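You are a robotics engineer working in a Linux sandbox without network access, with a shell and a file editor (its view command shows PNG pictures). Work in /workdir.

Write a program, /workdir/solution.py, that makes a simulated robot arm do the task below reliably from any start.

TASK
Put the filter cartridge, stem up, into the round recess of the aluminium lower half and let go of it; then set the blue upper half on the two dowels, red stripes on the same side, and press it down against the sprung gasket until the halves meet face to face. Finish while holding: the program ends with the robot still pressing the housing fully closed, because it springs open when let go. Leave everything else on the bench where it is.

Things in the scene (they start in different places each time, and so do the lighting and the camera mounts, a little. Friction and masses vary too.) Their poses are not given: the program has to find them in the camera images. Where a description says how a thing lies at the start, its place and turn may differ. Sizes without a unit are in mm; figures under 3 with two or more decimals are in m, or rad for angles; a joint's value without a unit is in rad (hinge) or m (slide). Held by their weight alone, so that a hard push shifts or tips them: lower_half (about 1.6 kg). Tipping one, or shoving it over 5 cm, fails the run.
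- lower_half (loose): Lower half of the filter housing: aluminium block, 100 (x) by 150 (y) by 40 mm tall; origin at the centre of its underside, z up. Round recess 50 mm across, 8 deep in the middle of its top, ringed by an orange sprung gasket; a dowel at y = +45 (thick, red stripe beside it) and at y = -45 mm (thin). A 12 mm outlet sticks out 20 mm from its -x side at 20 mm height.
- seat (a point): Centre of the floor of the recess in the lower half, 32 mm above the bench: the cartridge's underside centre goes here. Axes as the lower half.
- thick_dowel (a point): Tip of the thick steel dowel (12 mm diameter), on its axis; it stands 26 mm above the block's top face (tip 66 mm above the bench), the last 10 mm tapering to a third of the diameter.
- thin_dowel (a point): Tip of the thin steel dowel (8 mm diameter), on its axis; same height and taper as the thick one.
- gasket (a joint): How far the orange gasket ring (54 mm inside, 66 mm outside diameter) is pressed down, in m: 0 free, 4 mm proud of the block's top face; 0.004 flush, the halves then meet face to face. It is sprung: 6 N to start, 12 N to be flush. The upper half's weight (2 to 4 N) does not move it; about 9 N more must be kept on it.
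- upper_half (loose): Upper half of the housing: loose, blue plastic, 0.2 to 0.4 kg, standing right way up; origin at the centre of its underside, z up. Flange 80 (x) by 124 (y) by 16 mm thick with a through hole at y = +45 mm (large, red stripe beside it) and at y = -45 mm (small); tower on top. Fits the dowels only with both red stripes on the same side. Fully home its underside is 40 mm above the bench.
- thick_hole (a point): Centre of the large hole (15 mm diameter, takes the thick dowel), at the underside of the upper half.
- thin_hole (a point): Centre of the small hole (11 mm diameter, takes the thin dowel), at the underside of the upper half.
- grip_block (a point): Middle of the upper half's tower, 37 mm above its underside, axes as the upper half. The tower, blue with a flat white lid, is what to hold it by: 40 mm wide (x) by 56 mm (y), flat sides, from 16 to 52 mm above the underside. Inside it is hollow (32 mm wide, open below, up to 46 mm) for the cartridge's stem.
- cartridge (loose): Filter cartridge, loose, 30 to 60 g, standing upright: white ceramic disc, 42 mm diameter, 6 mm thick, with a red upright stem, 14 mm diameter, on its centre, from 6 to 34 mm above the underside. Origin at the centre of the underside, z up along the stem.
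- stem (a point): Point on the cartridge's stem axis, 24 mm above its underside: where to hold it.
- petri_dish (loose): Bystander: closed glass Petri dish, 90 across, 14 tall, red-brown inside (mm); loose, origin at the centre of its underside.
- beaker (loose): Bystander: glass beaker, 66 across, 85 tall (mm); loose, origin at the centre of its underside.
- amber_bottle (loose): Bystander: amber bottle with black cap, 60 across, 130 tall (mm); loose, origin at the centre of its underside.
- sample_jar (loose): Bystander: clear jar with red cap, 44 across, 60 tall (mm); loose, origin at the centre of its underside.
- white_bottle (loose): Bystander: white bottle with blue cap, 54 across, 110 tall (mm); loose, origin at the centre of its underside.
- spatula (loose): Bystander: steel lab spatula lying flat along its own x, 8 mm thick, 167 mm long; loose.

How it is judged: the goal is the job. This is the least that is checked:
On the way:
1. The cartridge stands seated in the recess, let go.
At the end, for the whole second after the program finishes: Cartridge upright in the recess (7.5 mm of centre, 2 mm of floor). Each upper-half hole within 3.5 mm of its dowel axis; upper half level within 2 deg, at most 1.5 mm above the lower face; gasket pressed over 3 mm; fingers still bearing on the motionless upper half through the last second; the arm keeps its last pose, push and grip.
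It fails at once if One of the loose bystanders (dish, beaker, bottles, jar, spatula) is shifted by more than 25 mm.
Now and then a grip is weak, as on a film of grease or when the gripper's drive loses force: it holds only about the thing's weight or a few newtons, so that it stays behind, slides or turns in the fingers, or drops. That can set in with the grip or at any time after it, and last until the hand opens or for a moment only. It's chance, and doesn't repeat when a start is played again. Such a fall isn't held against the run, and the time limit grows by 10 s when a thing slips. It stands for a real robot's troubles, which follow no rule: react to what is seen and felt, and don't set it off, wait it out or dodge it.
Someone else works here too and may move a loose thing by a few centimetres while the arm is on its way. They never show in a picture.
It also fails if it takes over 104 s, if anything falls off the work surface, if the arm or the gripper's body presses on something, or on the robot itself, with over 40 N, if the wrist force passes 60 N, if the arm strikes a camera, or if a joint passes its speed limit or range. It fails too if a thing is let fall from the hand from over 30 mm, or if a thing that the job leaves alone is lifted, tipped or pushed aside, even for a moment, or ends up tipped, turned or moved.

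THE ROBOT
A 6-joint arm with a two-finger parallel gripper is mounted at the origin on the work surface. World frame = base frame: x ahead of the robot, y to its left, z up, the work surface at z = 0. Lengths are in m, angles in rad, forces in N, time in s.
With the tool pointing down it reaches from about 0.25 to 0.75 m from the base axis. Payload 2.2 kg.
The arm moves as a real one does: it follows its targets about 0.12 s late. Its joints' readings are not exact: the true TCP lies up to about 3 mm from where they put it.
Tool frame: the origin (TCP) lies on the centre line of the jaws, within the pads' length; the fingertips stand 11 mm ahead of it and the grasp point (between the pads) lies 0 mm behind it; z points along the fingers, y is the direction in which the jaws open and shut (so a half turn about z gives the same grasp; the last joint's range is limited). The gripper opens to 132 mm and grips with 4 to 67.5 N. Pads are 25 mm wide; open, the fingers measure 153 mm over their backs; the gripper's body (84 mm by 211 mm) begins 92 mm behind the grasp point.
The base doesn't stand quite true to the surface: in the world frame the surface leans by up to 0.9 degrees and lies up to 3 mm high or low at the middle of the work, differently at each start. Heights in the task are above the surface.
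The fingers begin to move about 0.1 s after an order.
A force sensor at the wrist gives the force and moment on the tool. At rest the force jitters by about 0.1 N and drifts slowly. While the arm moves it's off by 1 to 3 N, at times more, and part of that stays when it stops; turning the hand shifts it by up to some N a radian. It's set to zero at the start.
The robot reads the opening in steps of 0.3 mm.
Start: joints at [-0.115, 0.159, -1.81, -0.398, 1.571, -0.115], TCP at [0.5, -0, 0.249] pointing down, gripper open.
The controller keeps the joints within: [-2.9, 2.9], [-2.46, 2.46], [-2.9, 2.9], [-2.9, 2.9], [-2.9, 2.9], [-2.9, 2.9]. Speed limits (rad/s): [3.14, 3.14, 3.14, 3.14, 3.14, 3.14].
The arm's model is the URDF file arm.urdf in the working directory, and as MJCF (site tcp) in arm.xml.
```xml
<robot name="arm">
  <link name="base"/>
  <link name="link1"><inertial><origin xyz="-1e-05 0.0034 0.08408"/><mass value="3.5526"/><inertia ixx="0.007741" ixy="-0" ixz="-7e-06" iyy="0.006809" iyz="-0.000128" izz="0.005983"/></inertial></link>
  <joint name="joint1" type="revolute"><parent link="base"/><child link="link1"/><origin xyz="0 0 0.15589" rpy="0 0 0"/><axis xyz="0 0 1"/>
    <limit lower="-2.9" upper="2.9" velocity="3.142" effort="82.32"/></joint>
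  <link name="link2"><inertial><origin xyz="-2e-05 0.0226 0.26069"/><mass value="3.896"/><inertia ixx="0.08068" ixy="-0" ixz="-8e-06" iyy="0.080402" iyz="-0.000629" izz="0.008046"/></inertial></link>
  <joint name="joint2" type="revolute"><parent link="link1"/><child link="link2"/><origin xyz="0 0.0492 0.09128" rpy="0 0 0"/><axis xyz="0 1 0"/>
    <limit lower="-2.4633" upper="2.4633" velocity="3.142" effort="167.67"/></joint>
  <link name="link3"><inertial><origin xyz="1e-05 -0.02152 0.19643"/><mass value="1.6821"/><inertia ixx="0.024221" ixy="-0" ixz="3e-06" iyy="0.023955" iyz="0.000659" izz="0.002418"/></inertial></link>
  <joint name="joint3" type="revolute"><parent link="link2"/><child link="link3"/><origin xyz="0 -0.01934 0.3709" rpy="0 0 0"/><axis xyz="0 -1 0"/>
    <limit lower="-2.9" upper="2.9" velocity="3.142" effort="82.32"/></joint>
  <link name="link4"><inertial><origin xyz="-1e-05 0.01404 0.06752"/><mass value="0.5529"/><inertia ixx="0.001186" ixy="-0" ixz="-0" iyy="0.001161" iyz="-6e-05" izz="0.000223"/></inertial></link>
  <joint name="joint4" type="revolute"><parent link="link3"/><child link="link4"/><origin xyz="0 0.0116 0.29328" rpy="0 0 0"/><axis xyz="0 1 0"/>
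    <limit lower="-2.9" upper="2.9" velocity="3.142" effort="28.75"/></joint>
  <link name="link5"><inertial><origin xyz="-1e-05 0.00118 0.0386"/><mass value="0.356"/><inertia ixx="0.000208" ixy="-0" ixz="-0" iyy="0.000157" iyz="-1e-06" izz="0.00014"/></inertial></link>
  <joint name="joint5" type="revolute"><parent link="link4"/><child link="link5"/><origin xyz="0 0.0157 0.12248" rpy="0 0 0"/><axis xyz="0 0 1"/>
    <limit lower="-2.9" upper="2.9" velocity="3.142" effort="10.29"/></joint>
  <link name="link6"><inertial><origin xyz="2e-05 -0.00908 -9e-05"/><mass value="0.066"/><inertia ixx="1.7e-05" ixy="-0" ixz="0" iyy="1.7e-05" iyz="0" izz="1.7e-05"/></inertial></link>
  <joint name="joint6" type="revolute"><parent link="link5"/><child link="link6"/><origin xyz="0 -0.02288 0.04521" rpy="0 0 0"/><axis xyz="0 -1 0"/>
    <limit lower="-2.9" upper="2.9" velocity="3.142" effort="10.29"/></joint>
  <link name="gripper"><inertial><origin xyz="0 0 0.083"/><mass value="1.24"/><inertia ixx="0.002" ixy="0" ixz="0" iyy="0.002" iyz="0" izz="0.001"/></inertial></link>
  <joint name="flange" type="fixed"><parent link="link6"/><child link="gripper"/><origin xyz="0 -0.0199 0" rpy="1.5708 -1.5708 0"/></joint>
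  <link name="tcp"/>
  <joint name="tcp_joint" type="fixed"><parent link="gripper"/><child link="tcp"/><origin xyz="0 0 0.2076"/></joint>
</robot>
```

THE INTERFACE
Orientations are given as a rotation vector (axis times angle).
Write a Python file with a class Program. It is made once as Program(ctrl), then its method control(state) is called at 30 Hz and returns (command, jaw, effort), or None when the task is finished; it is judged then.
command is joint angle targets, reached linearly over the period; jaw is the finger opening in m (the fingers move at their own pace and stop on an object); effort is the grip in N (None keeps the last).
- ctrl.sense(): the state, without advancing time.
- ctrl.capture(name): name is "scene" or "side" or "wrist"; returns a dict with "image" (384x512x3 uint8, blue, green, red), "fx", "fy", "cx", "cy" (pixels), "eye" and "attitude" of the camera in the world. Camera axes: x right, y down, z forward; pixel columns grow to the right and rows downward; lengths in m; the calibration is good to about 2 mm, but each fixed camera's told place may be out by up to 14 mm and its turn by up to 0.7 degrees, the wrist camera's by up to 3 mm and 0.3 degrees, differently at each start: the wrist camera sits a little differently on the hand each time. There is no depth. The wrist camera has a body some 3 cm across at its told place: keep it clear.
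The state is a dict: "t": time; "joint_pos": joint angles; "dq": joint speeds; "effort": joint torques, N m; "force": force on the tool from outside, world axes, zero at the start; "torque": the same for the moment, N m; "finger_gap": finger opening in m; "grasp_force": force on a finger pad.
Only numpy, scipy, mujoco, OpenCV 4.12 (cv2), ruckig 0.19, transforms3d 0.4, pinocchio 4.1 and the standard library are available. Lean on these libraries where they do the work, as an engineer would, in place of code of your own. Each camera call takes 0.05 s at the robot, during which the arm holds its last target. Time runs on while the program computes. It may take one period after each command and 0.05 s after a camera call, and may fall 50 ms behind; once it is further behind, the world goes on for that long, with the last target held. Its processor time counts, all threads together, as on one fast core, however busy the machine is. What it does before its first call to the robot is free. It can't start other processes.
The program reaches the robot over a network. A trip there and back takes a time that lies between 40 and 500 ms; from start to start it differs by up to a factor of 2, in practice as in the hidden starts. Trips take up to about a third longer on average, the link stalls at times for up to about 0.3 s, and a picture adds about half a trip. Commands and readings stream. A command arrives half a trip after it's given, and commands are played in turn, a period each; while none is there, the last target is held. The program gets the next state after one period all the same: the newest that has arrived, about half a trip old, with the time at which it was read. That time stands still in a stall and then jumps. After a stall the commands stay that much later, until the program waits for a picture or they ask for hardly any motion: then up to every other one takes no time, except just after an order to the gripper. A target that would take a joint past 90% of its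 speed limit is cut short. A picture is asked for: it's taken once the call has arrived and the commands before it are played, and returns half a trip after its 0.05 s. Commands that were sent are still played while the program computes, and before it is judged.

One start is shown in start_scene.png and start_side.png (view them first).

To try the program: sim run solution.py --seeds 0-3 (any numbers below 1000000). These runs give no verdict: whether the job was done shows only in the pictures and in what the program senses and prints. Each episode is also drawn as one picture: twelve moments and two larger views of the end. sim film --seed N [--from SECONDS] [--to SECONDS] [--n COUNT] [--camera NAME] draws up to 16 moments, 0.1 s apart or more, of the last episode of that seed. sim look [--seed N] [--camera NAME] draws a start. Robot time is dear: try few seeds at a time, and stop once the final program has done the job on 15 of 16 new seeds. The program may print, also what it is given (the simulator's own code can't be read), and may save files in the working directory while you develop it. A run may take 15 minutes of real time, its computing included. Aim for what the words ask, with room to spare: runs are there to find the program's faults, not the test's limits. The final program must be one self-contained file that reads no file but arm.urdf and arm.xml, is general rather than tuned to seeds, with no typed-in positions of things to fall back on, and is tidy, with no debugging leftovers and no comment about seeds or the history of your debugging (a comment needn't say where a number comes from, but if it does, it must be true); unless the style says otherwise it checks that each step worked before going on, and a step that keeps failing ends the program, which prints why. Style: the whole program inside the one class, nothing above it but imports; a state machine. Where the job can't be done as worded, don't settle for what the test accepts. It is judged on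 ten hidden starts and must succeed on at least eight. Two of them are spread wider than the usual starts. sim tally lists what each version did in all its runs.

```bash
cd /workdir; ls -la; cat arm.xml; sim --help; nproc
```

View /workdir/start_scene.png

View /workdir/start_side.png

```text
total 544
drwxr-xr-x  3 agent agent   4096 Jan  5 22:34 .
drwxr-xr-x 23 root  root    4096 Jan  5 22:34 ..
-rw-r--r--  1 agent agent   3021 Jan  1  1970 arm.urdf
-rw-r--r--  1 agent agent   2059 Jan  1  1970 arm.xml
drwxr-xr-x  2 agent agent   4096 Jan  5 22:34 pics
-rw-r--r--  1 agent agent 281061 Jan  1  1970 start_scene.png
-rw-r--r--  1 agent agent 251662 Jan  1  1970 start_side.png
<mujoco model="arm">
  <compiler angle="radian" eulerseq="XYZ"/>
  <worldbody>
    <body name="link1" pos="0 0 0.15589" euler="0 0 0">
      <joint name="joint1" axis="0 0 1" range="-2.9 2.9" armature="1.7"/>
      <inertial pos="-1e-05 0.0034 0.08408" mass="3.5526" fullinertia="0.007741 0.006809 0.005983 -0 -7e-06 -0.000128"/>
      <body name="link2" pos="0 0.0492 0.09128" euler="0 0 0">
        <joint name="joint2" axis="0 1 0" range="-2.4633 2.4633" armature="4.17"/>
        <inertial pos="-2e-05 0.0226 0.26069" mass="3.896" fullinertia="0.08068 0.080402 0.008046 -0 -8e-06 -0.000629"/>
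        <body name="link3" pos="0 -0.01934 0.3709" euler="0 0 0">
          <joint name="joint3" axis="0 -1 0" range="-2.9 2.9" armature="1.51"/>
          <inertial pos="1e-05 -0.02152 0.19643" mass="1.6821" fullinertia="0.024221 0.023955 0.002418 -0 3e-06 0.000659"/>
          <body name="link4" pos="0 0.0116 0.29328" euler="0 0 0">
            <joint name="joint4" axis="0 1 0" range="-2.9 2.9" armature="0.213"/>
            <inertial pos="-1e-05 0.01404 0.06752" mass="0.5529" fullinertia="0.001186 0.001161 0.000223 -0 -0 -6e-05"/>
            <body name="link5" pos="0 0.0157 0.12248" euler="0 0 0">
              <joint name="joint5" axis="0 0 1" range="-2.9 2.9" armature="0.0499"/>
              <inertial pos="-1e-05 0.00118 0.0386" mass="0.356" fullinertia="0.000208 0.000157 0.00014 -0 -0 -1e-06"/>
              <body name="link6" pos="0 -0.02288 0.04521" euler="0 0 0">
                <joint name="joint6" axis="0 -1 0" range="-2.9 2.9" armature="0.04"/>
                <inertial pos="2e-05 -0.00908 -9e-05" mass="0.066" fullinertia="1.7e-05 1.7e-05 1.7e-05 -0 0 0"/>
                <body name="gripper" pos="0 -0.0199 0" euler="1.5708 -1.5708 0">
                  <inertial pos="0 0 0.083" mass="1.24" diaginertia="0.002 0.002 0.001"/>
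                  <site name="tcp" pos="0 0 0.2076"/>
                </body>
              </body>
            </body>
          </body>
        </body>
      </body>
    </body>
  </worldbody>
</mujoco>usage: sim [-h] {run,look,film,tally} ...

positional arguments:
  {run,look,film,tally}

options:
  -h, --help            show this help message and exit
4
```

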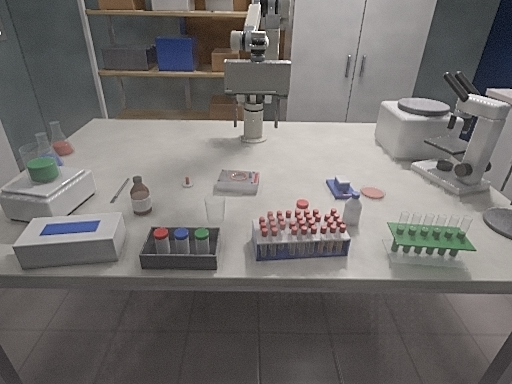

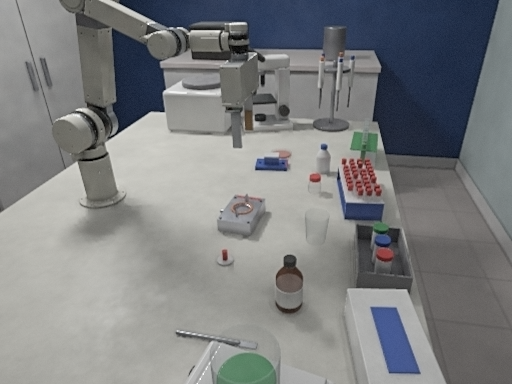

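```bash
cd /workdir; for c in run look film tally; do sim $c --help; done; sim look --seed 1 --camera wrist; sim look --seed 2; ls pics; which python python3; python3 -c "import cv2, mujoco; print(mujoco.__version__)"
```

```text
usage: sim run [-h] [--seeds SEEDS] [--film] program

positional arguments:
  program

options:
  -h, --help     show this help message and exit
  --seeds SEEDS
  --film
usage: sim look [-h] [--seed SEED] [--camera CAMERA]

options:
  -h, --help       show this help message and exit
  --seed SEED
  --camera CAMERA
usage: sim film [-h] [--seed SEED] [--from START] [--to STOP] [--n N]
                [--camera CAMERA]

options:
  -h, --help       show this help message and exit
  --seed SEED
  --from START
  --to STOP
  --n N
  --camera CAMERA
usage: sim tally [-h] [program]

positional arguments:
  program

options:
  -h, --help  show this help message and exit
picture: /workdir/pics/look_1.png
picture: /workdir/pics/look_2.png
look_1.png
look_2.png
/bin/python
/bin/python3
3.10.0
```

View /workdir/pics/look_1.png

View /workdir/pics/look_2.png

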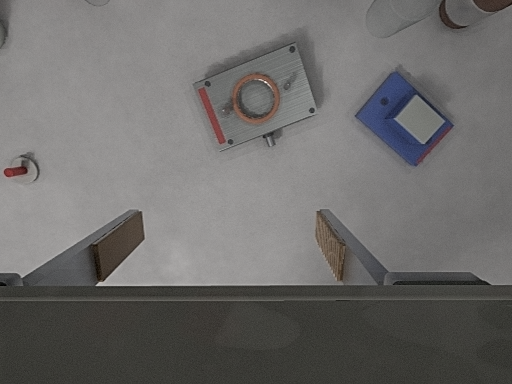

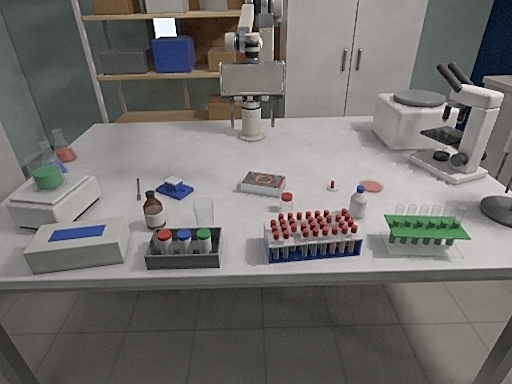

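```bash
cd /workdir; mkdir -p dev/looks; for s in $(seq 0 23); do sim look --seed $s --camera wrist >/dev/null; cp pics/look_$s.png dev/looks/w$s.png; done
cat > dev/mont.py <<E
import cv2,sys,numpy as np
out,cols=sys.argv[1],int(sys.argv[2]);ims=[cv2.imread(f) for f in sys.argv[3:]]
while len(ims)%cols: ims.append(ims[0]*0)
cv2.imwrite(out,np.vstack([np.hstack(ims[i:i+cols]) for i in range(0,len(ims),cols)]))
E
python dev/mont.py dev/m0.png 3 dev/looks/w{0..11}.png; python dev/mont.py dev/m1.png 3 dev/looks/w{12..23}.png
cat > dev/probe.py <<E
import numpy as np, time, os
class Program:
    def __init__(s,c):
        s.c=c; s.n=0
        np.set_printoptions(precision=4,suppress=True,linewidth=200)
        print(os.getcwd(), c.sense())
        for n in ("scene","side","wrist","wrist"):
            d=c.capture(n); print(n,{k:v for k,v in d.items() if k!="image"}, c.sense()["t"])
    def control(s,st):
        s.n+=1; print(st["t"],st["force"],st["finger_gap"])
        if s.n>10: return None
        return st["joint_pos"],0.132,20
E
sim run dev/probe.py --seeds 0-1
```

View /workdir/dev/m0.png

View /workdir/dev/m1.png

```text
seed 0: ran (3.05 s)
  peaks (forces smoothed over 0.04 s; joint_speed as a share of its limit): {'wrist_N': 0.02, 'joint_speed': 0.0}
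  printed:
    /workdir {'t': 0.0, 'joint_pos': array([-0.1146,  0.1595, -1.8106, -0.3971,  1.5708, -0.1146]), 'dq': array([ 0.0003, -0.0002, -0.0007,  0.0001, -0.0008, -0.0001]), 'effort': array([ -0.1038, -15.5389,  11.7992,  -3.0304,  -0.0173,   0.0154]), 'force': array([0., 0., 0.]), 'torque': array([-0.    , -0.0006,  0.0004]), 'grasp_force': 0.0, 'finger_gap': 0.132354}
    scene {'fx': 319.75073460351877, 'fy': 319.75073460351877, 'cx': 250.30397011930881, 'cy': 180.83276130895163, 'eye': array([ 1.5708, -0.0225,  0.663 ]), 'attitude': array([-1.5861, -1.5717,  0.8825])} 0.2417
    side {'fx': 376.0208951593374, 'fy': 376.0208951593374, 'cx': 262.2816860885802, 'cy': 188.01315767260192, 'eye': array([ 0.765 , -0.9991,  0.5925]), 'attitude': array([-2.0381, -0.1989,  0.1139])} 0.575
    wrist {'fx': 271.9165823656005, 'fy': 271.9165823656005, 'cx': 255.14832433526558, 'cy': 189.63082480434065, 'eye': array([ 0.5737, -0.0178,  0.4357]), 'attitude': array([ 2.0955, -2.0967, -0.2501])} 0.9
    wrist {'fx': 271.9165823656005, 'fy': 271.9165823656005, 'cx': 255.14832433526558, 'cy': 189.63082480434065, 'eye': array([ 0.5737, -0.0178,  0.4357]), 'attitude': array([ 2.0955, -2.0967, -0.2501])} 1.225
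    1.225 [ 0.0472 -0.0656  0.0903] 0.132354
    1.2583 [ 0.0216 -0.0114  0.004 ] 0.132354
    1.2917 [ 0.0319 -0.0858 -0.0275] 0.132354
    1.325 [ 0.0093 -0.0514 -0.0341] 0.132354
    1.3583 [-0.0348 -0.0463 -0.0296] 0.132354
    1.3917 [-0.1362 -0.0524 -0.0103] 0.132354
    1.425 [ 0.0203  0.0902 -0.0312] 0.132354
    1.4583 [-0.0233 -0.0387 -0.1383] 0.132354
    1.4917 [ 0.0065 -0.0492 -0.0469] 0.132354
    1.525 [-0.0657 -0.0417  0.0432] 0.132354
    1.5583 [-0.0356 -0.058  -0.0828] 0.132096
seed 1: ran (2.97 s)
  peaks (forces smoothed over 0.04 s; joint_speed as a share of its limit): {'wrist_N': 0.02, 'joint_speed': 0.0}
  printed:
    /workdir {'t': 0.0, 'joint_pos': array([-0.1146,  0.1595, -1.8106, -0.3971,  1.5708, -0.1146]), 'dq': array([-0.0002,  0.    , -0.0008,  0.0003,  0.0012,  0.0006]), 'effort': array([  0.0237, -15.387 ,  11.8686,  -3.0396,   0.0409,   0.0362]), 'force': array([0., 0., 0.]), 'torque': array([0.0068, 0.0045, 0.0026]), 'grasp_force': 0.0, 'finger_gap': 0.132354}
    scene {'fx': 319.75073460351877, 'fy': 319.75073460351877, 'cx': 250.30397011930881, 'cy': 180.83276130895163, 'eye': array([ 1.5844, -0.0355,  0.6021]), 'attitude': array([-1.586 , -1.5264,  0.8978])} 0.225
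    side {'fx': 376.0208951593374, 'fy': 376.0208951593374, 'cx': 262.2816860885802, 'cy': 188.01315767260192, 'eye': array([ 0.7723, -0.9801,  0.6118]), 'attitude': array([-2.0692, -0.1529,  0.147 ])} 0.5333
    wrist {'fx': 271.9165823656005, 'fy': 271.9165823656005, 'cx': 255.14832433526558, 'cy': 189.63082480434065, 'eye': array([ 0.5737, -0.0178,  0.4357]), 'attitude': array([ 2.0955, -2.0967, -0.2501])} 0.8417
    wrist {'fx': 271.9165823656005, 'fy': 271.9165823656005, 'cx': 255.14832433526558, 'cy': 189.63082480434065, 'eye': array([ 0.5737, -0.0178,  0.4357]), 'attitude': array([ 2.0955, -2.0967, -0.2501])} 1.1583
    1.1583 [-0.1492 -0.0007  0.0223] 0.132354
    1.1917 [-0.1213 -0.0229 -0.0823] 0.132354
    1.225 [-0.0916 -0.04   -0.0279] 0.132354
    1.25 [ 0.0111 -0.0714  0.0712] 0.132354
    1.2917 [-0.0362  0.1198  0.1098] 0.132354
    1.325 [-0.1297  0.1721  0.0365] 0.132354
    1.3583 [-0.0451  0.0168 -0.0717] 0.132354
    1.3917 [ 0.0347 -0.1312  0.0372] 0.132354
    1.425 [0.004  0.028  0.0471] 0.132354
    1.4583 [-0.0033  0.0959  0.0573] 0.132096
    1.4833 [ 0.0416 -0.0447  0.025 ] 0.132096
seed 0 drawn, picture: /workdir/pics/film_2_0.png
seed 1 drawn, picture: /workdir/pics/film_2_1.png
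2 run
cp: cannot stat 'pics/look_0.png': No such file or directory
[ WARN:0@0.005] global loadsave.cpp:275 findDecoder imread_('dev/looks/w0.png'): can't open/read file: check file path/integrity
Traceback (most recent call last):
  File "/workdir/dev/mont.py", line 4, in <module>
    cv2.imwrite(out,np.vstack([np.hstack(ims[i:i+cols]) for i in range(0,len(ims),cols)]))
                               ~~~~~~~~~^^^^^^^^^^^^^^^
ValueError: all the input arrays must have same number of dimensions, but the array at index 0 has 1 dimension(s) and the array at index 1 has 3 dimension(s)
```

```text
The path /workdir/dev/m0.png does not exist. Please provide a valid path.
```

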